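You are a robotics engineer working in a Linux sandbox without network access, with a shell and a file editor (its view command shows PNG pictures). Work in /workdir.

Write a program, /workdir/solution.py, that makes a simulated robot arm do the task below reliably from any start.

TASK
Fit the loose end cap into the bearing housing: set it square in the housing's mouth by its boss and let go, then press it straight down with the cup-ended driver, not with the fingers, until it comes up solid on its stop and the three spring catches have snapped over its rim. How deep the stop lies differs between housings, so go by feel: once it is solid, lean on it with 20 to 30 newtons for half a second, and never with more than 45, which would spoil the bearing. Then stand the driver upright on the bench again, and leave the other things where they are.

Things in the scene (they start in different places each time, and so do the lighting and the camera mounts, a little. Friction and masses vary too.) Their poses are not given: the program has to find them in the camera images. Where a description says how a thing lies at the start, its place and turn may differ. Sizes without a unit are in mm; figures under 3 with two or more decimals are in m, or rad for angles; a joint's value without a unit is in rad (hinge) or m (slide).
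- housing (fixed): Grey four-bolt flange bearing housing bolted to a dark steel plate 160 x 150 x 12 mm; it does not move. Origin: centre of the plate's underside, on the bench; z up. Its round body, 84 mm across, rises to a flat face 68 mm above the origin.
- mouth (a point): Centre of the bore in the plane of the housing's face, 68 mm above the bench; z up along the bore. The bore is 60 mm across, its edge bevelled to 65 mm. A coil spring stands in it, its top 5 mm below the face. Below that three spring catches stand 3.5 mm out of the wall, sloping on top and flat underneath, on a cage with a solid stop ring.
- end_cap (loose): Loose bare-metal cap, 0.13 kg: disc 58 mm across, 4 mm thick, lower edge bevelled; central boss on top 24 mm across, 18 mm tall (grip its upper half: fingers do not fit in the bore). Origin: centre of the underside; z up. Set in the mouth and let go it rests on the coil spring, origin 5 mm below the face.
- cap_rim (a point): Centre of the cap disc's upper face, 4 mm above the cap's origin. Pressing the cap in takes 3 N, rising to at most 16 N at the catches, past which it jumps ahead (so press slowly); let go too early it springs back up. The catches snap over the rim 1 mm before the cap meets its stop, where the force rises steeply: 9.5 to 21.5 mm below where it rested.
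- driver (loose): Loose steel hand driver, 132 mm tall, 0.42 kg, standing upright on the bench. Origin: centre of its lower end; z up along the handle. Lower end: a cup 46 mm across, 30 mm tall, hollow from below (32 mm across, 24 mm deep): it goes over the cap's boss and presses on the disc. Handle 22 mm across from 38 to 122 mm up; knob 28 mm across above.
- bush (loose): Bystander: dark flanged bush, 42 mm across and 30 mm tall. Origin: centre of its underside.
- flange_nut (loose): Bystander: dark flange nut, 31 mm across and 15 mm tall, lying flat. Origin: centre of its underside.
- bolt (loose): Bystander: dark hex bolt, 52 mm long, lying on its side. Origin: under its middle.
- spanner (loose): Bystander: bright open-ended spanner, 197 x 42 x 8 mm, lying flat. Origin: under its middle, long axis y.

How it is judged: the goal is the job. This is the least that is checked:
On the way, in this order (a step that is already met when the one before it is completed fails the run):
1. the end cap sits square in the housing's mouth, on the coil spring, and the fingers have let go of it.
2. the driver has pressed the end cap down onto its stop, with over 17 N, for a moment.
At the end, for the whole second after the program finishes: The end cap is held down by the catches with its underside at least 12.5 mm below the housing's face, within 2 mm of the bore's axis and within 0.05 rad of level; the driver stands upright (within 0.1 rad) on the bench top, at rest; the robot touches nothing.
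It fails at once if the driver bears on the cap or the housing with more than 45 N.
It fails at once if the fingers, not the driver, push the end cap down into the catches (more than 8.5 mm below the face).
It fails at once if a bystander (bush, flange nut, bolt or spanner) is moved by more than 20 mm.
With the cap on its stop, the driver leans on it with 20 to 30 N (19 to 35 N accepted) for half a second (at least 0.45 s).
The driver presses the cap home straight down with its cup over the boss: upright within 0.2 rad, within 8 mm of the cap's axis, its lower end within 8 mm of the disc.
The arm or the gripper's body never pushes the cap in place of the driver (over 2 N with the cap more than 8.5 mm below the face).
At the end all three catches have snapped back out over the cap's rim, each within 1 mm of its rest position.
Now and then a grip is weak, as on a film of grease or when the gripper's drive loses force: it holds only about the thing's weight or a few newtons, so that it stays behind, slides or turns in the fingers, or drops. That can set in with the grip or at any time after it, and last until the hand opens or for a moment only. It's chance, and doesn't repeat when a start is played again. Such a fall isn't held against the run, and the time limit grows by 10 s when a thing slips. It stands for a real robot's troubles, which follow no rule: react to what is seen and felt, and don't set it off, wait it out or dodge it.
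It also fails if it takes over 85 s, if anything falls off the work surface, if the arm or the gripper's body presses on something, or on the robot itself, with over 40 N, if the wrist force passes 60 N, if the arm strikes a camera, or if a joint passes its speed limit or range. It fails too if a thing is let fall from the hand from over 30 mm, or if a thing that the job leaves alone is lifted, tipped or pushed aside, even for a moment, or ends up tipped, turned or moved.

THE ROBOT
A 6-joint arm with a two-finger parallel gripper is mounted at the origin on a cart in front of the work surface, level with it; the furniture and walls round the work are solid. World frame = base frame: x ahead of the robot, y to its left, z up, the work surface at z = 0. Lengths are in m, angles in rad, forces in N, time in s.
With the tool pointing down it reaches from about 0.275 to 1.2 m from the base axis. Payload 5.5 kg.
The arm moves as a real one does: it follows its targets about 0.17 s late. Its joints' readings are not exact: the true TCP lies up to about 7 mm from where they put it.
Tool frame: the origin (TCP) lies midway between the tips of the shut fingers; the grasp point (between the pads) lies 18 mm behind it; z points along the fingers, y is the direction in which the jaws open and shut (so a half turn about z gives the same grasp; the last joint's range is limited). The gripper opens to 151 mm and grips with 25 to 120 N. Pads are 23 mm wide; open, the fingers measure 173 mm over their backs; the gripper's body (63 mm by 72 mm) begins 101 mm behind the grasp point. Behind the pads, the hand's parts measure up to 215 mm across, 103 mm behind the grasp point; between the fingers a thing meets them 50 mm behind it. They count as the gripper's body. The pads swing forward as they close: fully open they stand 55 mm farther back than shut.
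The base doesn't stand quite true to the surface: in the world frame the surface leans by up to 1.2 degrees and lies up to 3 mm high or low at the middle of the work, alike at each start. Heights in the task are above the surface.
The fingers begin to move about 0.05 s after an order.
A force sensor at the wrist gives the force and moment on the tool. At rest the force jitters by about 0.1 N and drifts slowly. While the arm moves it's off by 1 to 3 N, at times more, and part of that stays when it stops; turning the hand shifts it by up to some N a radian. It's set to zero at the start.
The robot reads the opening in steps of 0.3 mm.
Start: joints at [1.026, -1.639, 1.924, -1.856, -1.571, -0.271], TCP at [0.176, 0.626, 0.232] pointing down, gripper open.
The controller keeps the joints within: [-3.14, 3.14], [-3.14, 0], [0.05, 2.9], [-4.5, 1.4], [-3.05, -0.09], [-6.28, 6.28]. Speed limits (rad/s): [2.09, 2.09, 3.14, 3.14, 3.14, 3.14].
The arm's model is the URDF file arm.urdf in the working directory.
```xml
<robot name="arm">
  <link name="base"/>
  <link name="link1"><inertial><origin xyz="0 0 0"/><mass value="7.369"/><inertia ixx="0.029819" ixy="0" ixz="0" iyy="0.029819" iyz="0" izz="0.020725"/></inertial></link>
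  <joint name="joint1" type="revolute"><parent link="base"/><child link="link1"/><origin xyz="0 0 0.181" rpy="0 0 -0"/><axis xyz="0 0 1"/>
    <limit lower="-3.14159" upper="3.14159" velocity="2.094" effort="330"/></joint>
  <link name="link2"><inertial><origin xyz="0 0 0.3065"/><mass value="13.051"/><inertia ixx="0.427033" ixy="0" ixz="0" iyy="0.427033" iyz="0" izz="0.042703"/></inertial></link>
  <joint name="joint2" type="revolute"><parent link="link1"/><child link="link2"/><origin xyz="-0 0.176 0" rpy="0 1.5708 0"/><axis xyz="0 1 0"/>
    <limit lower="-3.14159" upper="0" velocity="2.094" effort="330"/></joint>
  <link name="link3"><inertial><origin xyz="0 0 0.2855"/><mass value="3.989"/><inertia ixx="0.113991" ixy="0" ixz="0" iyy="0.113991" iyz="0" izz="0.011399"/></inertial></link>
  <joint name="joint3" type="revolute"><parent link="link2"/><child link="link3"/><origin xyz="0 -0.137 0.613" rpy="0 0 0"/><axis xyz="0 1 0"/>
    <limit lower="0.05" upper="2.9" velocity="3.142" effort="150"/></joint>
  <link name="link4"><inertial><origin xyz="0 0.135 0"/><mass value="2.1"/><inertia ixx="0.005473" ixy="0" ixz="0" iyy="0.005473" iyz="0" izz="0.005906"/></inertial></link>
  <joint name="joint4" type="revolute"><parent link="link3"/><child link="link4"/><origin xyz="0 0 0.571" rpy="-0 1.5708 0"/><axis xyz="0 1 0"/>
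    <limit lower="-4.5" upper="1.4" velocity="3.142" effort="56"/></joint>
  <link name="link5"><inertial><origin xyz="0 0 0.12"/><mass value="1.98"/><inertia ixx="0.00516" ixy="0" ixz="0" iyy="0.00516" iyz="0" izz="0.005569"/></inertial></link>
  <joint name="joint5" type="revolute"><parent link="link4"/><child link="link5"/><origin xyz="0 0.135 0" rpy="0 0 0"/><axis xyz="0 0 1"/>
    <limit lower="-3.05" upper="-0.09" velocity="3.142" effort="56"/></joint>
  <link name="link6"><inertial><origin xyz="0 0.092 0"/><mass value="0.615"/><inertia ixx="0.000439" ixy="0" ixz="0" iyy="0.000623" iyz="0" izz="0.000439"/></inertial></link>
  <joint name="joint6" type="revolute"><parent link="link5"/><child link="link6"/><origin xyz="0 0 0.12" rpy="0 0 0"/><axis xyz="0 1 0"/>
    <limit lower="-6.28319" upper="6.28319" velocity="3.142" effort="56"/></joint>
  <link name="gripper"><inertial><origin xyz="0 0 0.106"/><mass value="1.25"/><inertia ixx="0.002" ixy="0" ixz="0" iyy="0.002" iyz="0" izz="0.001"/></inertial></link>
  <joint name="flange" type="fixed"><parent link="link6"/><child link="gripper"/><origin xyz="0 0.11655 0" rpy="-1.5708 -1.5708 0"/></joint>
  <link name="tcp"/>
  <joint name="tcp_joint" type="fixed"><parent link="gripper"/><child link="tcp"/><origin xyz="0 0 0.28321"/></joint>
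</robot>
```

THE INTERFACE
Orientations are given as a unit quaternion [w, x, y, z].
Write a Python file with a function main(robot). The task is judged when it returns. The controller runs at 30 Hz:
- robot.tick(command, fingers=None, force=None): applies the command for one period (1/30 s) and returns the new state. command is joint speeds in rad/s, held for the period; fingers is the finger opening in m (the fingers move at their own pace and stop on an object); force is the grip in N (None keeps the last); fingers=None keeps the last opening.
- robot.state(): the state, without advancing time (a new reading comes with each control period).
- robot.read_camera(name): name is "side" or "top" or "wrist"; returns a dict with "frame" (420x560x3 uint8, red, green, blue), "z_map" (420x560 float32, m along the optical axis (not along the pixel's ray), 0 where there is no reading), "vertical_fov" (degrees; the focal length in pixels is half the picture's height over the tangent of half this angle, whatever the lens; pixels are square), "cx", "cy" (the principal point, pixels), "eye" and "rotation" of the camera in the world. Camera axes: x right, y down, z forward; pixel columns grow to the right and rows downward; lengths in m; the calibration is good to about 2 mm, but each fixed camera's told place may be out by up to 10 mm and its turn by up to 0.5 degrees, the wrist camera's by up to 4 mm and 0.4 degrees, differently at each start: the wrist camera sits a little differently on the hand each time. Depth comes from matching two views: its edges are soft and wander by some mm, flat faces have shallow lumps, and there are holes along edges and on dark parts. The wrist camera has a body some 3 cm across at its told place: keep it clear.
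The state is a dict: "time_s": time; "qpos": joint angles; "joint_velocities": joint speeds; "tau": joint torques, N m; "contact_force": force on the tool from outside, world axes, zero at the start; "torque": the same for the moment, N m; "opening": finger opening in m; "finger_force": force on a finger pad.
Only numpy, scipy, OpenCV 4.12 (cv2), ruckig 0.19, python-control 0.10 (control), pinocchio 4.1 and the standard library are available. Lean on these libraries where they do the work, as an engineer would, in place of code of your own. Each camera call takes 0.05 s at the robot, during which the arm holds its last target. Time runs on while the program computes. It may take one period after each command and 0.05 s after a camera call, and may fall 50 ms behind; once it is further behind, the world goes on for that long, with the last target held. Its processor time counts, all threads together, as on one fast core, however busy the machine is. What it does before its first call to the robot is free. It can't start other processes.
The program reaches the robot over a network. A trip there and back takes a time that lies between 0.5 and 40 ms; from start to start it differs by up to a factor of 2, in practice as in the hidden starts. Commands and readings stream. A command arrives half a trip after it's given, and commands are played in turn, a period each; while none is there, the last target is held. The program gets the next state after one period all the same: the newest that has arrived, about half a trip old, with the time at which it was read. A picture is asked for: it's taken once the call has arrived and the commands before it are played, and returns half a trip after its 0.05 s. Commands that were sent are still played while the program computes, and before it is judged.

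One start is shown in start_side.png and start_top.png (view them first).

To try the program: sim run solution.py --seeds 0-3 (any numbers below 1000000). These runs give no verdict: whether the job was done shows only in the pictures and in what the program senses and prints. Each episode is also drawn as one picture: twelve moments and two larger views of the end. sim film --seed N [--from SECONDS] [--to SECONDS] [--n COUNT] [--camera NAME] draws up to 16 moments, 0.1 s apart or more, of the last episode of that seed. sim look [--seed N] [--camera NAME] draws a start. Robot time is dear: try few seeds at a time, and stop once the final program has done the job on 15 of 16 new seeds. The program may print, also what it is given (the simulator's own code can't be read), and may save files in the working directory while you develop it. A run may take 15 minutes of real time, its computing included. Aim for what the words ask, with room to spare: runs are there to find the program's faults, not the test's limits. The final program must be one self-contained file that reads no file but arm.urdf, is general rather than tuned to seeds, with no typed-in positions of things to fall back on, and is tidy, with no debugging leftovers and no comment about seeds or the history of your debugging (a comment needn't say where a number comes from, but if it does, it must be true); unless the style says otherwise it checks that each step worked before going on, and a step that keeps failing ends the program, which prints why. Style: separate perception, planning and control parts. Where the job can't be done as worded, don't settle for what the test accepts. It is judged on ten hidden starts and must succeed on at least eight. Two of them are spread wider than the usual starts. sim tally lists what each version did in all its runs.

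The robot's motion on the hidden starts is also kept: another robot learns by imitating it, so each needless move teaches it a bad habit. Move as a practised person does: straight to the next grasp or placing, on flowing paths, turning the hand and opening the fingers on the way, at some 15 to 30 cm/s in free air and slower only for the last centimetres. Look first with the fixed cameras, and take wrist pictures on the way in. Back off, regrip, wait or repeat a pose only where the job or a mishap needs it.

View /workdir/start_side.png

View /workdir/start_top.png

```bash
cd /workdir; ls -la; sim --help; nproc; python3 -V; python3 -c "import matplotlib"
```

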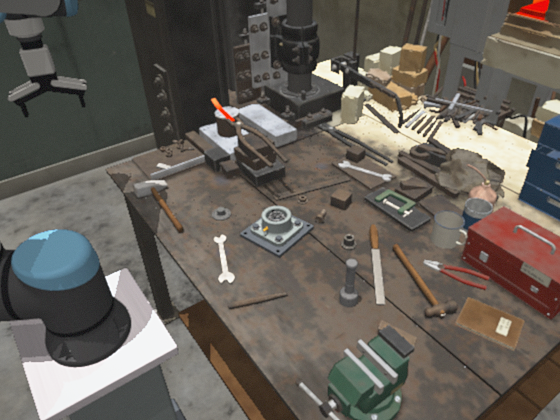

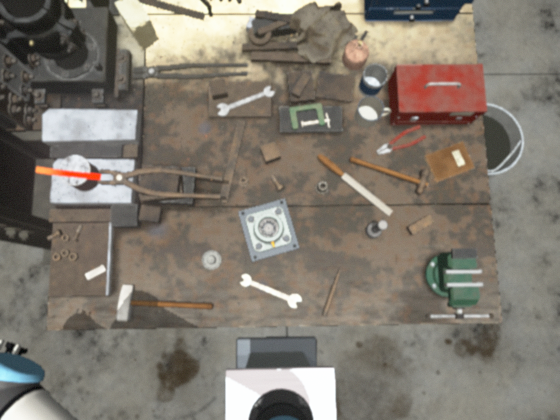

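```text
total 764
drwxr-xr-x  3 agent agent   4096 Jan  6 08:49 .
drwxr-xr-x 23 root  root    4096 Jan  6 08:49 ..
-rw-r--r--  1 agent agent   2863 Jan  1  1970 arm.urdf
drwxr-xr-x  2 agent agent   4096 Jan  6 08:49 pics
-rw-r--r--  1 agent agent 398339 Jan  1  1970 start_side.png
-rw-r--r--  1 agent agent 364286 Jan  1  1970 start_top.png
usage: sim [-h] {run,look,film,tally} ...

positional arguments:
  {run,look,film,tally}

options:
  -h, --help            show this help message and exit
4
Python 3.13.15
```

```bash
cd /workdir; for c in run look film tally; do sim $c --help; done; ls pics; cat > grab.py <<'E'
import numpy as np, pickle, time, os
def main(robot):
    d={}
    s=robot.state(); print(s)
    for n in ('top','side','wrist'):
        d[n]=robot.read_camera(n)
        print(n,{k:v for k,v in d[n].items() if k not in('frame','z_map')})
    d['s']=robot.state()
    os.makedirs('data',exist_ok=True)
    i=len(os.listdir('data'))
    pickle.dump(d,open('data/g%d_%d.pkl'%(i,os.getpid()),'wb'))
E
time sim run grab.py --seeds 0-0; ls data pics
```

```text
usage: sim run [-h] [--seeds SEEDS] [--film] program

positional arguments:
  program

options:
  -h, --help     show this help message and exit
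  --seeds SEEDS
  --film
usage: sim look [-h] [--seed SEED] [--camera CAMERA]

options:
  -h, --help       show this help message and exit
  --seed SEED
  --camera CAMERA
usage: sim film [-h] [--seed SEED] [--from START] [--to STOP] [--n N]
                [--camera CAMERA]

options:
  -h, --help       show this help message and exit
  --seed SEED
  --from START
  --to STOP
  --n N
  --camera CAMERA
usage: sim tally [-h] [program]

positional arguments:
  program

options:
  -h, --help  show this help message and exit
seed 0: ran (1.46 s)
  peaks (forces smoothed over 0.04 s; joint_speed as a share of its limit): {'wrist_N': 0.05, 'joint_speed': 0.0}
  printed:
    {'time_s': 0.0, 'qpos': array([ 1.02599883, -1.63870036,  1.92420207, -1.85629962, -1.57079817,
           -0.27100279]), 'joint_velocities': array([ 0.00070018, -0.000385  , -0.00147056, -0.00030617, -0.00113587,
           -0.00014847]), 'tau': array([-4.81973714e-02, -3.95829419e+01, -4.72855757e+01, -4.57842746e+00,
            4.11923005e-02,  1.49312938e-02]), 'contact_force': array([0., 0., 0.]), 'torque': array([-4.26050118e-05, -5.99466128e-04,  3.62623295e-04]), 'finger_force': 0.0, 'opening': 0.15092}
    top {'vertical_fov': 49.77634960981646, 'cx': 276.4992391716687, 'cy': 214.79005173241438, 'eye': array([0.40542748, 0.05218414, 1.37380592]), 'rotation': array([-0.04316034,  0.7057101 , -0.70492773,  0.05645647])}
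    side {'vertical_fov': 48.37668970657157, 'cx': 286.9965928184642, 'cy': 209.98437182189525, 'eye': array([-0.0355339 , -0.81697176,  0.89682414]), 'rotation': array([-0.40867585,  0.85592088, -0.28840801,  0.13116526])}
    wrist {'vertical_fov': 68.35782399057973, 'cx': 285.84200650835567, 'cy': 207.64146610664494, 'eye': array([0.19123262, 0.71676726, 0.45493365]), 'rotation': array([ 0.17076923,  0.97588226, -0.13388057, -0.02382594])}
1 run
data:
g0_927.pkl

pics:

real	0m7.270s
user	0m0.028s
sys	0m0.004s
```

```bash
cd /workdir; for s in 1 2 3 4 5 6 7 8 9 10 11; do sim run grab.py --seeds $s-$s | grep -E "^seed|top|side|wrist \{" | cut -c1-220; done; ls data pics
cat > v.py <<'E'
import pickle,glob,numpy as np,cv2
from scipy.spatial.transform import Rotation as R
def load(i): return pickle.load(open(glob.glob('data/g%d_*'%i)[0],'rb'))
def cloud(c):
    z=c['z_map'];f=210/np.tan(np.radians(c['vertical_fov'])/2)
    v,u=np.mgrid[:420,:560]
    P=np.stack([(u-c['cx'])/f*z,(v-c['cy'])/f*z,z],-1)
    return P@R.from_quat(c['rotation'],scalar_first=True).as_matrix().T+c['eye'],z>0
E
python3 - <<'E'
from v import *
ims=[load(i)['top']['frame'][100:350,120:440] for i in range(12)]
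ims=[cv2.resize(i,None,fx=1.5,fy=1.5,interpolation=cv2.INTER_CUBIC) for i in ims]
cv2.imwrite('a.png',np.vstack([np.hstack(ims[i:i+4]) for i in (0,4,8)])[...,::-1])
d=load(0);rows=[]
for n in('top','side','wrist'):
    P,ok=cloud(d[n]);h=cv2.applyColorMap(np.clip((P[...,2]+.02)/.16*255,0,255).astype('u1'),cv2.COLORMAP_TURBO);h[~ok]=0
    rows.append(np.vstack([d[n]['frame'][...,::-1],h]))
cv2.imwrite('b.png',np.hstack(rows))
E
```

View /workdir/a.png

View /workdir/b.png

```text
seed 1: ran (1.45 s)
    top {'vertical_fov': 49.77634960981646, 'cx': 276.4992391716687, 'cy': 214.79005173241438, 'eye': array([0.40026513, 0.04287369, 1.36629863]), 'rotation': array([ 0.03427094, -0.6994967 ,  0.71217235, -0.04837784])}
    side {'vertical_fov': 48.37668970657157, 'cx': 286.9965928184642, 'cy': 209.98437182189525, 'eye': array([-0.01786658, -0.81199112,  0.92044548]), 'rotation': array([-0.39283282,  0.86532945, -0.28293125,  0.12975834
    wrist {'vertical_fov': 68.35782399057973, 'cx': 285.84200650835567, 'cy': 207.64146610664494, 'eye': array([0.19123114, 0.7167678 , 0.45493291]), 'rotation': array([ 0.17076917,  0.97588229, -0.13388043, -0.02382589]
seed 2: ran (1.46 s)
    top {'vertical_fov': 49.77634960981646, 'cx': 276.4992391716687, 'cy': 214.79005173241438, 'eye': array([0.39000608, 0.03400805, 1.39978173]), 'rotation': array([ 0.04524348, -0.69500976,  0.71560264, -0.05317262])}
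    side {'vertical_fov': 48.37668970657157, 'cx': 286.9965928184642, 'cy': 209.98437182189525, 'eye': array([-0.01167621, -0.81465112,  0.9162919 ]), 'rotation': array([-0.41375529,  0.85709924, -0.27722225,  0.13166347
    wrist {'vertical_fov': 68.35782399057973, 'cx': 285.84200650835567, 'cy': 207.64146610664494, 'eye': array([0.19123305, 0.71676714, 0.4549338 ]), 'rotation': array([ 0.17076923,  0.97588226, -0.13388057, -0.02382594]
seed 3: ran (1.46 s)
    top {'vertical_fov': 49.77634960981646, 'cx': 276.4992391716687, 'cy': 214.79005173241438, 'eye': array([0.4047976 , 0.03372968, 1.39387531]), 'rotation': array([ 0.03825621, -0.70171016,  0.70971224, -0.04947575])}
    side {'vertical_fov': 48.37668970657157, 'cx': 286.9965928184642, 'cy': 209.98437182189525, 'eye': array([-0.03602817, -0.81536648,  0.91367148]), 'rotation': array([-0.40140103,  0.86520831, -0.26349176,  0.14444339
    wrist {'vertical_fov': 68.35782399057973, 'cx': 285.84200650835567, 'cy': 207.64146610664494, 'eye': array([0.19123306, 0.71676747, 0.45493294]), 'rotation': array([ 0.17076923,  0.97588226, -0.13388057, -0.02382594]
seed 4: ran (1.45 s)
    top {'vertical_fov': 49.77634960981646, 'cx': 276.4992391716687, 'cy': 214.79005173241438, 'eye': array([0.40328124, 0.04041189, 1.36119288]), 'rotation': array([ 0.04241762, -0.69320377,  0.71707963, -0.05887346])}
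    side {'vertical_fov': 48.37668970657157, 'cx': 286.9965928184642, 'cy': 209.98437182189525, 'eye': array([-0.02903503, -0.81208649,  0.92110839]), 'rotation': array([-0.40118192,  0.86219255, -0.2747392 ,  0.14211068
    wrist {'vertical_fov': 68.35782399057973, 'cx': 285.84200650835567, 'cy': 207.64146610664494, 'eye': array([0.19122979, 0.71676807, 0.4549327 ]), 'rotation': array([ 0.17076917,  0.97588229, -0.13388043, -0.02382589]
seed 5: ran (1.46 s)
    top {'vertical_fov': 49.77634960981646, 'cx': 276.4992391716687, 'cy': 214.79005173241438, 'eye': array([0.378922  , 0.04040522, 1.39235367]), 'rotation': array([ 0.0458448 , -0.69762507,  0.7124776 , -0.05994319])}
    side {'vertical_fov': 48.37668970657157, 'cx': 286.9965928184642, 'cy': 209.98437182189525, 'eye': array([-0.00909813, -0.82277926,  0.90873801]), 'rotation': array([-0.4114654 ,  0.86220473, -0.26817318,  0.12402568
    wrist {'vertical_fov': 68.35782399057973, 'cx': 285.84200650835567, 'cy': 207.64146610664494, 'eye': array([0.19123411, 0.71676688, 0.45493413]), 'rotation': array([ 0.17076923,  0.97588226, -0.13388057, -0.02382594]
seed 6: ran (1.46 s)
    top {'vertical_fov': 49.77634960981646, 'cx': 276.4992391716687, 'cy': 214.79005173241438, 'eye': array([0.38492891, 0.02274706, 1.39642264]), 'rotation': array([-0.04217687,  0.71474802, -0.69606503,  0.053384  ])}
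    side {'vertical_fov': 48.37668970657157, 'cx': 286.9965928184642, 'cy': 209.98437182189525, 'eye': array([-0.03435821, -0.81780985,  0.92421374]), 'rotation': array([-0.40627057,  0.86241873, -0.26900404,  0.13716775
    wrist {'vertical_fov': 68.35782399057973, 'cx': 285.84200650835567, 'cy': 207.64146610664494, 'eye': array([0.19123166, 0.71676776, 0.45493267]), 'rotation': array([ 0.17076923,  0.97588226, -0.13388057, -0.02382594]
seed 7: ran (1.46 s)
    top {'vertical_fov': 49.77634960981646, 'cx': 276.4992391716687, 'cy': 214.79005173241438, 'eye': array([0.40058205, 0.04964593, 1.36393957]), 'rotation': array([ 0.02981391, -0.70151486,  0.7094597 , -0.0604563 ])}
    side {'vertical_fov': 48.37668970657157, 'cx': 286.9965928184642, 'cy': 209.98437182189525, 'eye': array([-0.03470978, -0.83381343,  0.89381074]), 'rotation': array([-0.41352792,  0.86137565, -0.25942147,  0.14045339
    wrist {'vertical_fov': 68.35782399057973, 'cx': 285.84200650835567, 'cy': 207.64146610664494, 'eye': array([0.19122887, 0.71676885, 0.45493084]), 'rotation': array([ 0.17076923,  0.97588226, -0.13388057, -0.02382594]
seed 8: ran (1.46 s)
    top {'vertical_fov': 49.77634960981646, 'cx': 276.4992391716687, 'cy': 214.79005173241438, 'eye': array([0.37771004, 0.04487723, 1.38805767]), 'rotation': array([ 0.0437928 , -0.69500381,  0.71471648, -0.06505579])}
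    side {'vertical_fov': 48.37668970657157, 'cx': 286.9965928184642, 'cy': 209.98437182189525, 'eye': array([-0.00816885, -0.81074615,  0.9165534 ]), 'rotation': array([-0.39761589,  0.86143053, -0.28732358,  0.1314694 
    wrist {'vertical_fov': 68.35782399057973, 'cx': 285.84200650835567, 'cy': 207.64146610664494, 'eye': array([0.1912333 , 0.7167675 , 0.45493277]), 'rotation': array([ 0.17076923,  0.97588226, -0.13388057, -0.02382594]
seed 9: ran (1.46 s)
    top {'vertical_fov': 49.77634960981646, 'cx': 276.4992391716687, 'cy': 214.79005173241438, 'eye': array([0.37905594, 0.03784456, 1.39218849]), 'rotation': array([-0.05254117,  0.70819198, -0.70183298,  0.05598237])}
    side {'vertical_fov': 48.37668970657157, 'cx': 286.9965928184642, 'cy': 209.98437182189525, 'eye': array([-0.01750858, -0.83532453,  0.90275086]), 'rotation': array([-0.41193765,  0.86308474, -0.25929512,  0.13475214
    wrist {'vertical_fov': 68.35782399057973, 'cx': 285.84200650835567, 'cy': 207.64146610664494, 'eye': array([0.19123101, 0.71676624, 0.4549371 ]), 'rotation': array([ 0.17076917,  0.97588229, -0.13388043, -0.02382589]
seed 10: ran (1.46 s)
    top {'vertical_fov': 49.77634960981646, 'cx': 276.4992391716687, 'cy': 214.79005173241438, 'eye': array([0.39183119, 0.03438533, 1.39761951]), 'rotation': array([ 0.03817792, -0.69528255,  0.71545246, -0.05702971])}
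    side {'vertical_fov': 48.37668970657157, 'cx': 286.9965928184642, 'cy': 209.98437182189525, 'eye': array([-0.02125423, -0.79323823,  0.89893368]), 'rotation': array([-0.4071404 ,  0.86456783, -0.25992454,  0.13855829
    wrist {'vertical_fov': 68.35782399057973, 'cx': 285.84200650835567, 'cy': 207.64146610664494, 'eye': array([0.19123193, 0.71676708, 0.45493437]), 'rotation': array([ 0.17076923,  0.97588226, -0.13388057, -0.02382594]
seed 11: ran (1.46 s)
    top {'vertical_fov': 49.77634960981646, 'cx': 276.4992391716687, 'cy': 214.79005173241438, 'eye': array([0.37768835, 0.03839359, 1.36591855]), 'rotation': array([-0.0497062 ,  0.70918534, -0.70055472,  0.06171324])}
    side {'vertical_fov': 48.37668970657157, 'cx': 286.9965928184642, 'cy': 209.98437182189525, 'eye': array([-0.02886022, -0.81988197,  0.90628723]), 'rotation': array([-0.41569711,  0.86045756, -0.25951977,  0.13949264
    wrist {'vertical_fov': 68.35782399057973, 'cx': 285.84200650835567, 'cy': 207.64146610664494, 'eye': array([0.19123042, 0.71676798, 0.45493256]), 'rotation': array([ 0.17076923,  0.97588226, -0.13388057, -0.02382594]
data:
g0_927.pkl
g10_1085.pkl
g11_1099.pkl
g1_957.pkl
g2_971.pkl
g3_985.pkl
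g4_999.pkl
g5_1014.pkl
g6_1028.pkl
g7_1042.pkl
g8_1057.pkl
g9_1071.pkl

pics:
```

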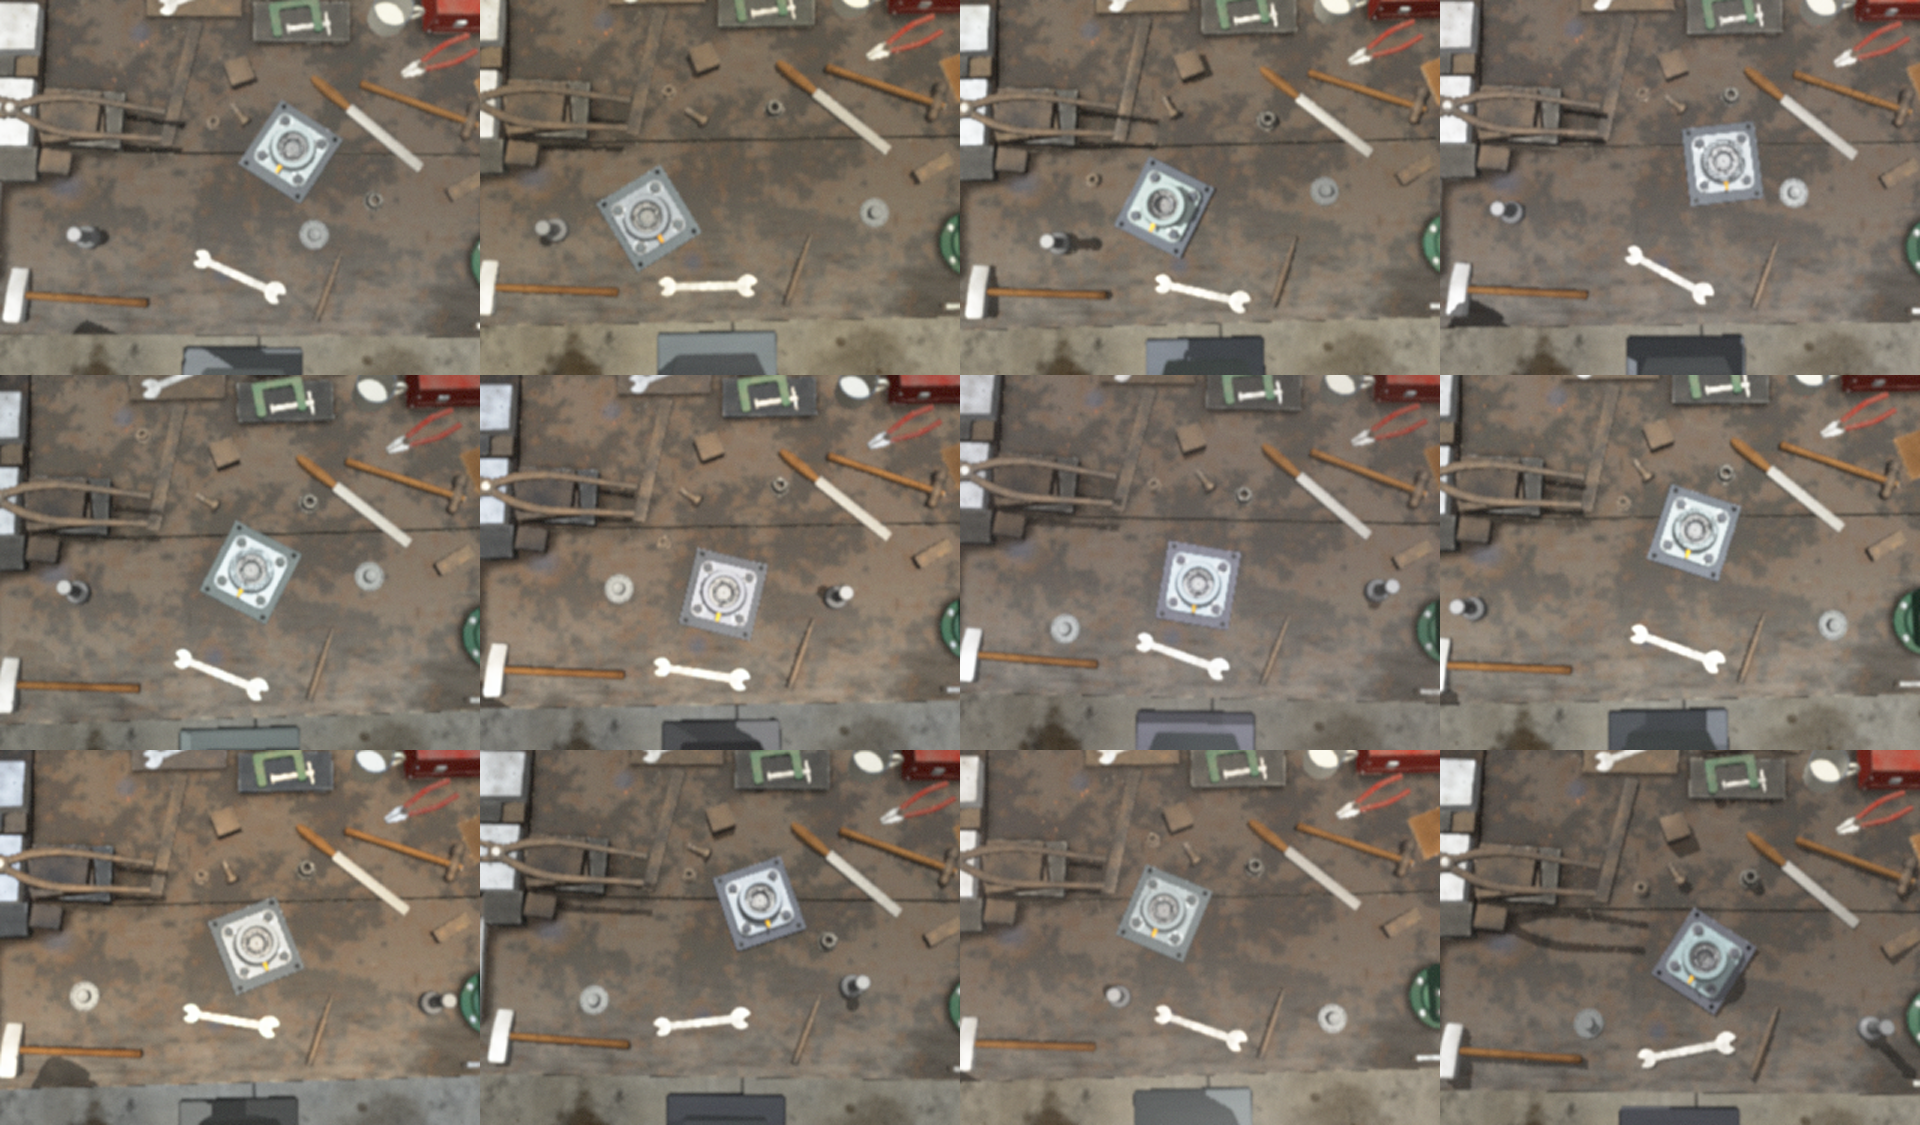

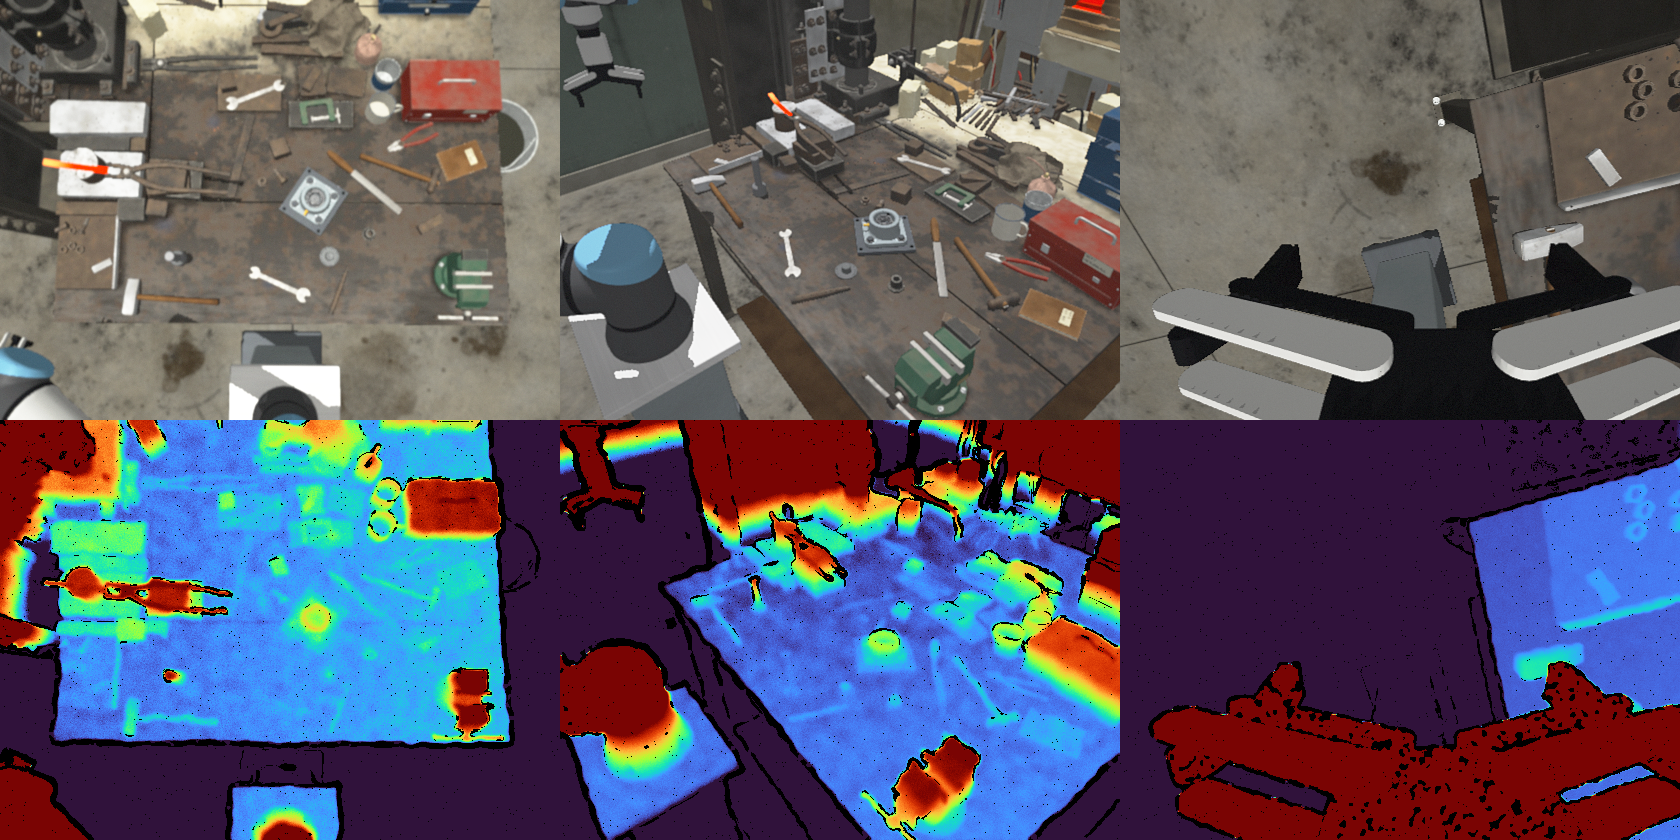

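```bash
cd /workdir; python3 - <<'E'
from v import *
import pinocchio as pin
m=pin.buildModelFromUrdf('arm.urdf');D=m.createData()
d=load(0);pin.framesForwardKinematics(m,D,d['s']['qpos']);T=D.oMf[m.getFrameId('tcp')]
print(T);c=d['wrist'];print(T.rotation.T@(c['eye']-T.translation));print(T.rotation.T@R.from_quat(c['rotation'],scalar_first=True).as_matrix())
rows=[]
for i in (0,3,8,11):
  d=load(i);r=[]
  for n in('top','side'):
    P,ok=cloud(d[n]);s=ok&(P[...,0]>.35)&(P[...,0]<.9)&(abs(P[...,1])<.45)&(abs(P[...,2])<.03)
    p=P[s];A=np.c_[p[:,:2],np.ones(len(p))];k=np.ones(len(p),bool)
    for t in(.01,.006,.004,.004):
        w=np.linalg.lstsq(A[k],p[k,2],rcond=None)[0];k=abs(A@w-p[:,2])<t
    print(i,n,w.round(4),(A@w-p[:,2])[k].std())
    H=P[...,2]-P[...,:2]@w[:2]-w[2]
    h=cv2.applyColorMap(np.clip((H+.01)/.08*255,0,255).astype('u1'),cv2.COLORMAP_TURBO);h[~ok]=0
    r.append(cv2.resize(h[130:330,130:450],None,fx=2.5,fy=2.2,interpolation=0))
  rows.append(np.hstack(r))
cv2.imwrite('a.png',np.vstack(rows))
ims=[]
for i in range(6):
    c=load(i)['wrist'];P,ok=cloud(c);Q=(P-T.translation)@T.rotation
    h=cv2.applyColorMap(np.clip((Q[...,2]+.12)/.08*255,0,255).astype('u1'),cv2.COLORMAP_TURBO);h[~ok]=0
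    ims.append(np.hstack([c['frame'][225:325,90:530,::-1],h[225:325,90:530]]))
cv2.imwrite('b.png',cv2.resize(np.vstack(ims),None,fx=2,fy=2,interpolation=0))
E
```

View /workdir/a.png

View /workdir/b.png

```text
  R =
    0.270385     0.962752  4.09512e-06
    0.962752    -0.270385 -2.39543e-06
-1.19894e-06  4.59027e-06           -1
  p = 0.175764 0.625801 0.232012

[ 0.09175962 -0.00970265 -0.22292222]
[[ 9.80952348e-04 -9.40540367e-01 -3.39680519e-01]
 [ 9.99999213e-01  1.18820670e-03 -4.02156676e-04]
 [ 7.81855256e-04 -3.39679858e-01  9.40540793e-01]]
0 top [ 0.002  -0.0174  0.01  ] 0.002140704971436205
0 side [-0.0016 -0.0125  0.0004] 0.002036911322706482
3 top [-0.0005 -0.0239  0.0038] 0.0021577697025072875
3 side [ 0.0072 -0.0251 -0.0115] 0.002077878374667071
8 top [-0.0022 -0.0173  0.0108] 0.002153197400145375
8 side [ 0.0017 -0.0222  0.0009] 0.002110364850616843
11 top [-0.0035 -0.018   0.0064] 0.002154069103111689
11 side [ 0.0035 -0.0148  0.0068] 0.0020522079349485256
```

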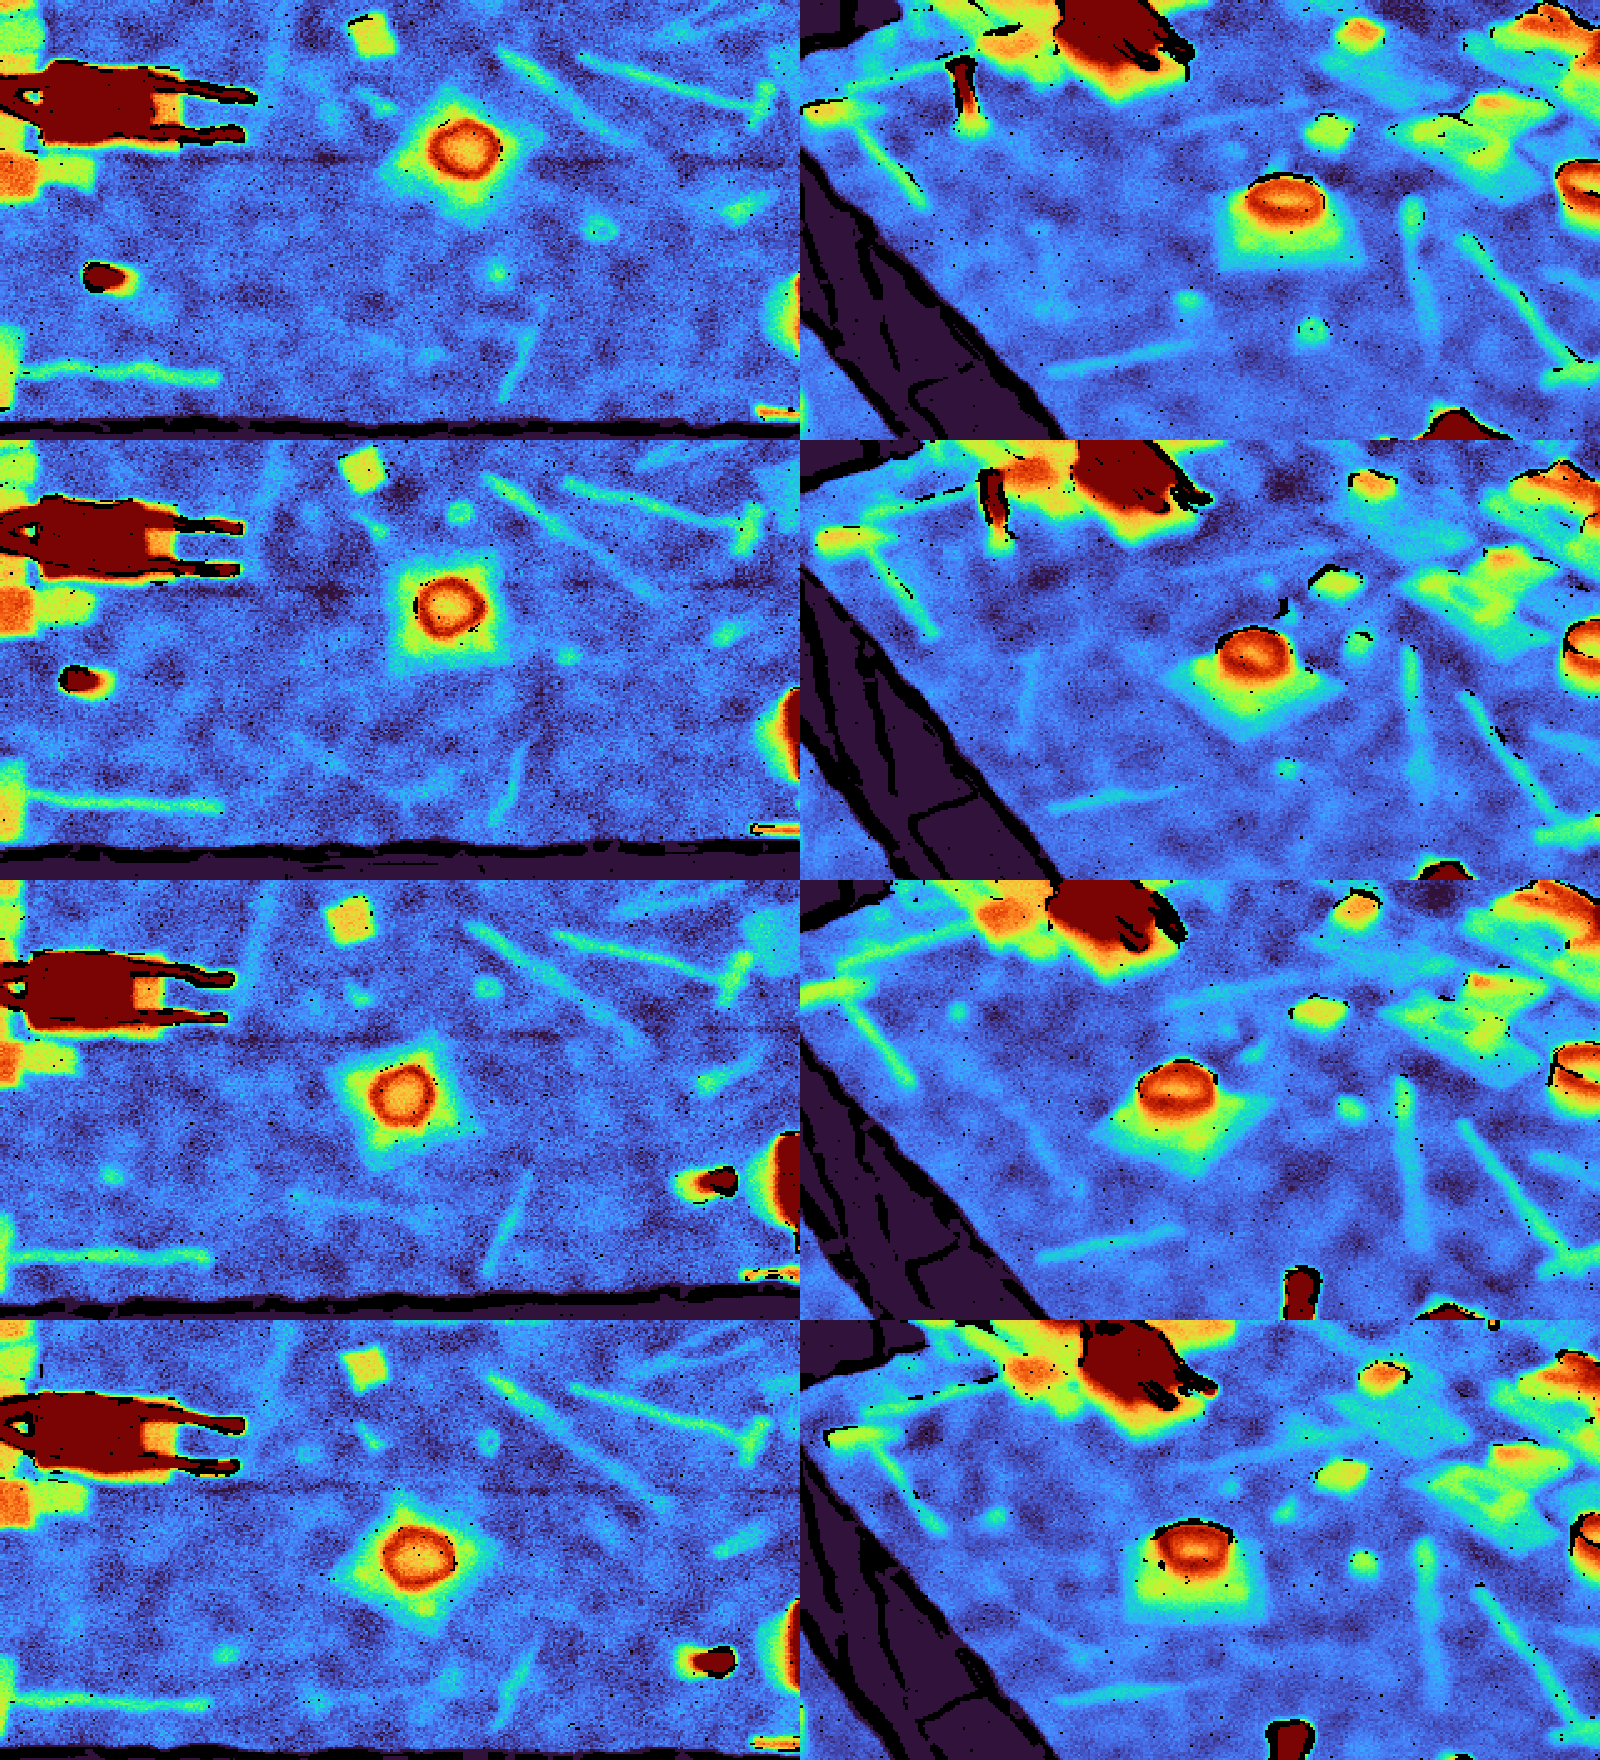

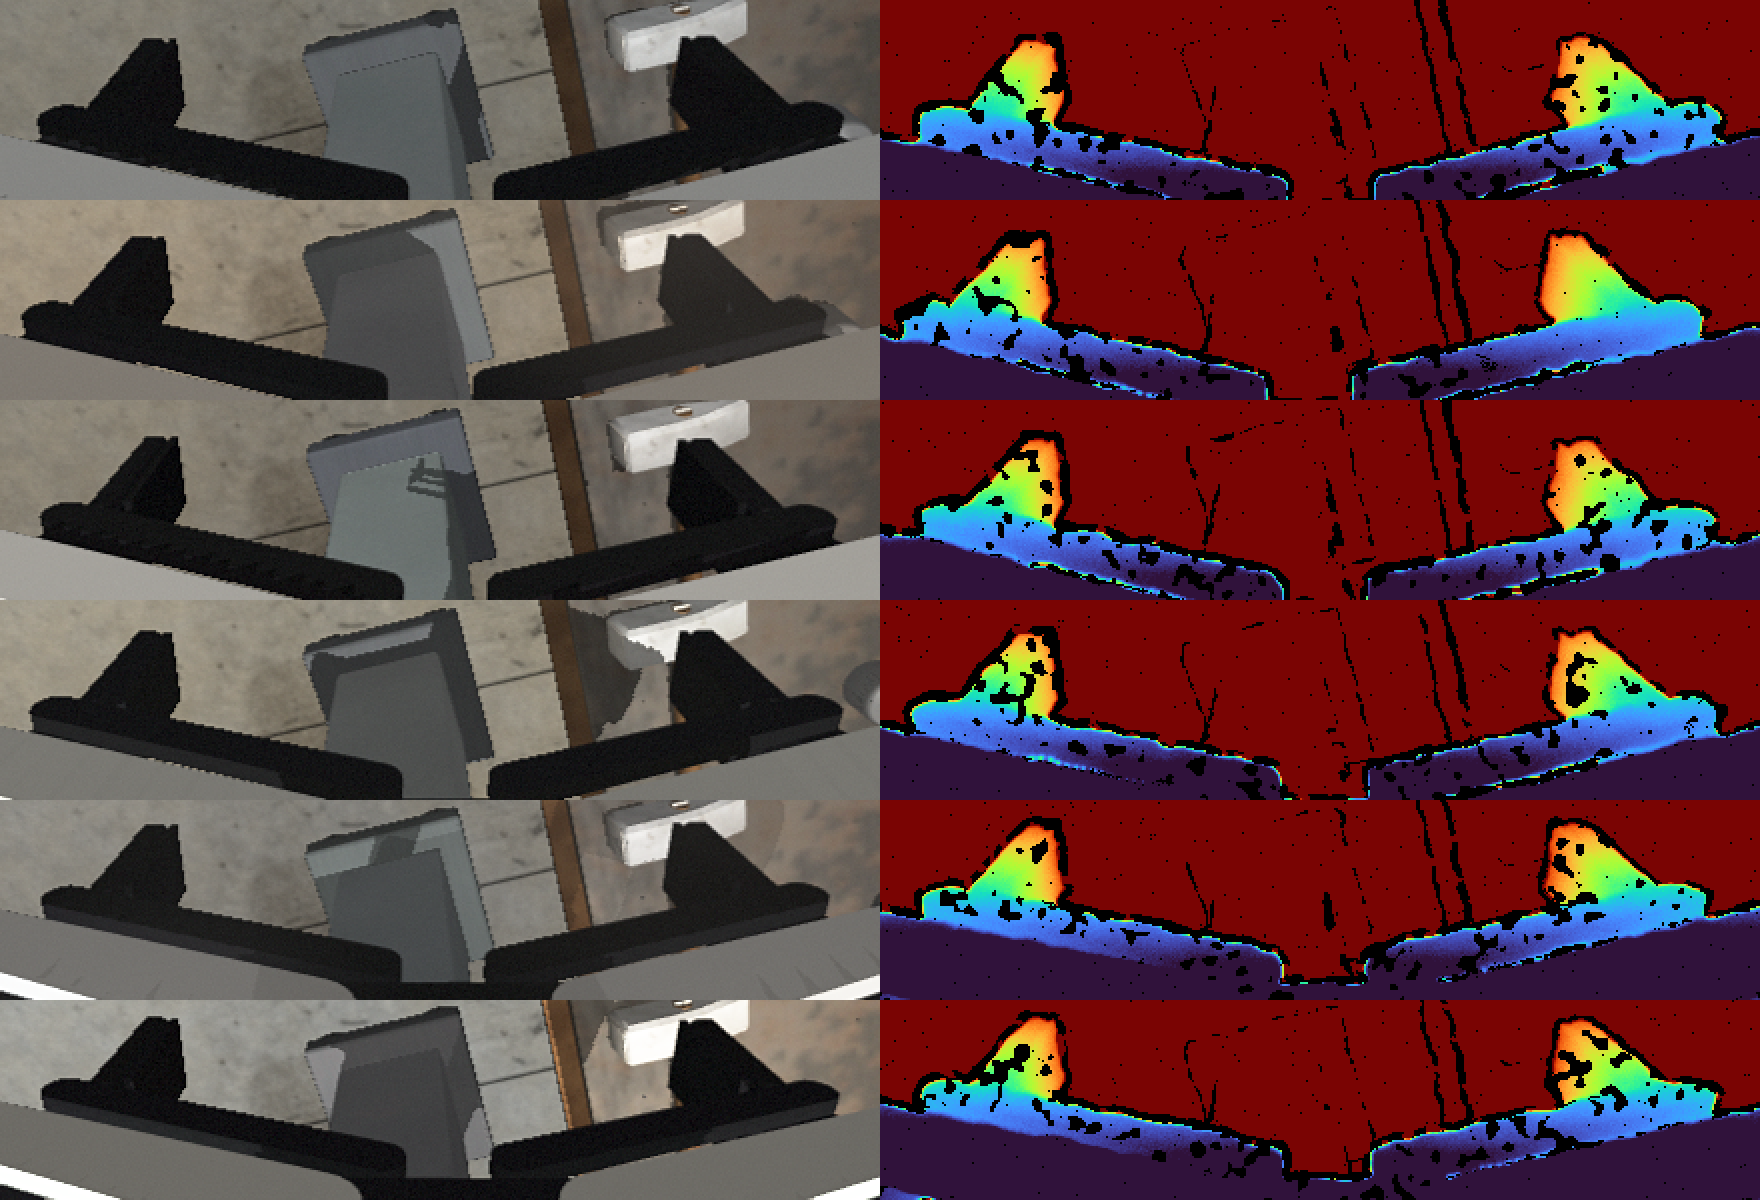

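```bash
cd /workdir; cat > p1.py <<'E'
"""Fit the end cap into the bearing housing and press it home with the driver."""
from dataclasses import dataclass

import cv2
import numpy as np
import pinocchio as pin
from ruckig import InputParameter, OutputParameter, Result, Ruckig, Synchronization
from scipy.spatial.transform import Rotation

cv2.setNumThreads(1)

DT = 1 / 30
UP = np.array([0.0, 0.0, 1.0])

# Sizes of the things, m.
FACE_HEIGHT, BODY_RADIUS, BEVEL_RADIUS = 0.068, 0.042, 0.0325
DISC_RADIUS, DISC_TOP, BOSS_RADIUS, BOSS_TOP = 0.029, 0.004, 0.012, 0.022
CUP_RADIUS, CUP_TOP, HANDLE_RADIUS = 0.023, 0.030, 0.011
KNOB_RADIUS, DRIVER_TOP = 0.014, 0.132
REST_DEPTH = 0.005


class Failure(Exception):
    """A step could not be done; the message says why."""


# ---------------------------------------------------------------- perception

class Picture:
    """One colour and depth picture, with the camera's pose in a chosen frame."""

    def __init__(self, raw, frame):
        self.raw = raw
        self.colour, self.depth = raw["frame"], raw["z_map"]
        self.focal = 0.5 * self.depth.shape[0] / np.tan(np.radians(raw["vertical_fov"]) / 2)
        self.centre = np.array([raw["cx"], raw["cy"]])
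        turn = Rotation.from_quat(raw["rotation"], scalar_first=True).as_matrix()
        pose = frame.inverse() * pin.SE3(turn, np.array(raw["eye"], float))
        self.turn, self.eye = pose.rotation.copy(), pose.translation.copy()

    def project(self, points):
        local = (points - self.eye) @ self.turn
        return self.centre + self.focal * local[..., :2] / np.maximum(local[..., 2:], 1e-3)

    def cloud(self, step=1):
        """The points that have a depth reading, and their colours."""
        depth = self.depth[::step, ::step]
        rows, cols = np.nonzero(depth)
        z = depth[rows, cols]
        local = np.stack([(cols * step - self.centre[0]) * z / self.focal,
                          (rows * step - self.centre[1]) * z / self.focal, z], axis=1)
        return local @ self.turn.T + self.eye

    def sample(self, pixels):
        """Interpolated colours at a 2-D array of pixel positions; NaN outside the picture."""
        pixels = pixels.astype(np.float32)
        return cv2.remap(self.colour.astype(np.float32), pixels[..., 0], pixels[..., 1],
                         cv2.INTER_LINEAR, borderValue=(np.nan,) * 3)


def fit_plane(points, bands):
    """Coefficients of z = a x + b y + c for the commonest level, refitted in narrowing bands."""
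    design = np.c_[points[:, :2], np.ones(len(points))]
    plane = np.array([0.0, 0.0, np.median(points[:, 2])])
    for band in bands:
        near = np.abs(design @ plane - points[:, 2]) < band
        plane = np.linalg.lstsq(design[near], points[near, 2], rcond=None)[0]
    return plane


def bench_frame(raw):
    """The frame that lies in the bench top, as one fixed camera sees it."""
    points = Picture(raw, pin.SE3.Identity()).cloud(step=4)
    reach = np.hypot(points[:, 0], points[:, 1])
    points = points[(points[:, 0] > 0.3) & (reach < 0.9) & (np.abs(points[:, 2]) < 0.04)]
    if len(points) < 200:
        raise Failure("the bench is not in view")
    a, b, c = fit_plane(points, (0.02, 0.01, 0.006, 0.004, 0.004))
    tilt = Rotation.align_vectors([[-a, -b, 1.0]], [UP])[0]
    return pin.SE3(tilt.as_matrix(), c * UP)


class Survey:
    """A map of heights and colours of the bench within reach, from the top camera."""

    CELL = 0.004
    CORNER = np.array([0.24, -0.72])
    SHAPE = (190, 360)

    def __init__(self, raw):
        self.picture = Picture(raw, bench_frame(raw))
        self.points = self.picture.cloud()
        cells = np.rint((self.points[:, :2] - self.CORNER) / self.CELL).astype(int)
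        inside = np.all((cells >= 0) & (cells < self.SHAPE), axis=1)
        self.points = self.points[inside]
        height = np.full(self.SHAPE, -1.0, np.float32)
        np.maximum.at(height, tuple(cells[inside].T), self.points[:, 2].astype(np.float32))
        filled = np.where(height > -1, height, cv2.dilate(height, np.ones((3, 3))))
        self.height = np.maximum(filled, 0)
        self.xy = self.CORNER + self.CELL * np.stack(np.indices(self.SHAPE), axis=-1)

    def ring_mean(self, image, inner, outer):
        span = np.arange(-int(outer / self.CELL), int(outer / self.CELL) + 1) * self.CELL
        radius = np.hypot(*np.meshgrid(span, span))
        kernel = ((radius >= inner) & (radius <= outer)).astype(np.float32)
        return cv2.filter2D(image.astype(np.float32), -1, kernel / kernel.sum())

    def peaks(self, score, count):
        tops = np.argwhere(score >= cv2.dilate(score, np.ones((9, 9))))
        order = np.argsort(-score[tuple(tops.T)])[:count]
        return [tuple(cell) for cell in tops[order]]

    def housing(self):
        """Centre of the mouth: a ring at the face's height amid a low flange and plate."""
        profile = ((0.0, 0.020, 0.055), (0.028, 0.038, 0.066), (0.050, 0.058, 0.028),
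                   (0.066, 0.074, 0.014), (0.115, 0.125, 0.0))
        misfit = sum(self.ring_mean(np.minimum(np.abs(self.height - level), 0.03), inner, outer)
                     for inner, outer, level in profile) / len(profile)
        cell = self.peaks(-misfit, 1)[0]
        print('h', [round(float(misfit[c]),4) for c in self.peaks(-misfit, 3)])
        if misfit[cell] > 0.011:
            raise Failure("the housing is not in view")
        return np.append(self.xy[cell], FACE_HEIGHT)

    def driver(self):
        """Foot of the standing driver: a knob at its height with nothing tall round it."""
        knob = self.ring_mean(np.abs(self.height - DRIVER_TOP) < 0.018, 0.0, 0.012)
        crowd = self.ring_mean(self.height > 0.05, 0.028, 0.052)
        score = knob - 4 * crowd
        cell = self.peaks(score, 1)[0]
        print('d', [round(float(score[c]),2) for c in self.peaks(score, 3)])
        if score[cell] < 0.3:
            raise Failure("no upright driver is in view")
        near = np.linalg.norm(self.points[:, :2] - self.xy[cell], axis=1) < 0.025
        top = self.points[near & (self.points[:, 2] > DRIVER_TOP - 0.02)]
        return np.append(top[:, :2].mean(axis=0), 0.0)

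    def cap(self):
        """Foot of the cap: a disc paler than the bench on every side, with a low boss."""
        level = np.full(self.SHAPE + (1,), DISC_TOP)
        blue = self.picture.sample(self.picture.project(np.concatenate([self.xy, level], -1)))[..., 2]
        blue = np.log(np.nan_to_num(blue) + 20)
        contrast = self.ring_mean(blue, 0.012, 0.026) - self.ring_mean(blue, 0.032, 0.044)
        contrast[self.ring_mean(self.height, 0.0, 0.036) > 0.016] = -1
        turns = np.linspace(0, 2 * np.pi, 24, endpoint=False)
        spokes = np.stack([np.cos(turns), np.sin(turns), 0 * turns], axis=1)
        found = []
        for cell in self.peaks(contrast, 20):
            radii = np.array([DISC_RADIUS - 0.006, DISC_RADIUS + 0.006])[:, None, None]
            rims = np.append(self.xy[cell], DISC_TOP) + radii * spokes
            inside, outside = np.log(np.nan_to_num(self.picture.sample(self.picture.project(rims))[..., 2]) + 20)
            found.append((np.percentile(inside - outside, 25), cell))
        score, cell = max(found)
        print('c', np.round(sorted([f[0] for f in found])[::-1][:3],2))
        if score < 0.1:
            raise Failure("the end cap is not in view")
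        return np.append(self.xy[cell], 0.0)
E
python3 - <<'E'
from v import *
from p1 import *
import time
for i in range(12):
    t=time.process_time();s=Survey(load(i)['top']);print(i,s.housing().round(3),s.driver().round(3),s.cap().round(3),time.process_time()-t)
E
```

```text
h [0.005, 0.0137, 0.0149]
d [0.79, 0.25, 0.09]
c [0.42 0.16 0.13]
0 [ 0.644 -0.088  0.068] [0.47  0.319 0.   ] [ 0.472 -0.128  0.   ] 0.20943867000000005
h [0.0065, 0.0131, 0.0134]
d [0.7, 0.26, 0.13]
c [0.34 0.12 0.1 ]
1 [0.472 0.152 0.068] [0.452 0.329 0.   ] [ 0.472 -0.304  0.   ] 0.20959982
h [0.0053, 0.0132, 0.0141]
d [0.97, 0.51, 0.06]
c [0.3  0.12 0.1 ]
2 [0.516 0.084 0.068] [0.449 0.294 0.   ] [ 0.54  -0.248  0.   ] 0.21997555000000002
h [0.0057, 0.013, 0.0144]
d [0.86, 0.11, 0.07]
c [0.54 0.09 0.07]
3 [ 0.596 -0.088  0.068] [0.502 0.337 0.   ] [ 0.532 -0.232  0.   ] 0.19339594999999998
h [0.006, 0.0135, 0.0146]
d [0.86, 0.2, 0.16]
c [0.4  0.14 0.13]
4 [ 0.548 -0.024  0.068] [0.521 0.319 0.   ] [ 0.532 -0.26   0.   ] 0.22037059999999986
h [0.0062, 0.014, 0.0141]
d [0.79, 0.12, 0.0]
c [0.47 0.15 0.08]
5 [ 0.492 -0.004  0.068] [ 0.482 -0.23   0.   ] [0.508 0.208 0.   ] 0.20878370999999984
h [0.0053, 0.0135, 0.0147]
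d [0.72, 0.0, 0.0]
c [0.39 0.13 0.08]
6 [ 0.496 -0.004  0.068] [ 0.494 -0.366  0.   ] [0.4  0.26 0.  ] 0.2075956200000002
h [0.0063, 0.0132, 0.0143]
d [0.66, 0.36, 0.36]
c [0.34 0.07 0.06]
7 [ 0.608 -0.048  0.068] [0.459 0.383 0.   ] [ 0.416 -0.32   0.   ] 0.22102281999999995
h [0.0053, 0.013, 0.014]
d [0.69, 0.69, 0.69]
c [0.5  0.15 0.08]
8 [ 0.544 -0.04   0.068] [ 0.419 -0.388  0.   ] [0.452 0.308 0.   ] 0.20769786000000012
h [0.0081, 0.0133, 0.014]
d [0.79, 0.3, 0.1]
c [0.44 0.2  0.09]
9 [ 0.636 -0.06   0.068] [ 0.466 -0.246  0.   ] [0.432 0.276 0.   ] 0.20972794000000006
h [0.006, 0.0137, 0.0139]
d [0.66, 0.66, 0.66]
c [0.44 0.14 0.11]
10 [0.604 0.06  0.068] [0.429 0.155 0.   ] [ 0.376 -0.28   0.   ] 0.21936179000000022
h [0.0055, 0.012, 0.0135]
d [0.77, 0.14, 0.0]
c [0.27 0.18 0.15]
11 [ 0.52  -0.044  0.068] [ 0.386 -0.362  0.   ] [0.392 0.184 0.   ] 0.1941582799999999
```

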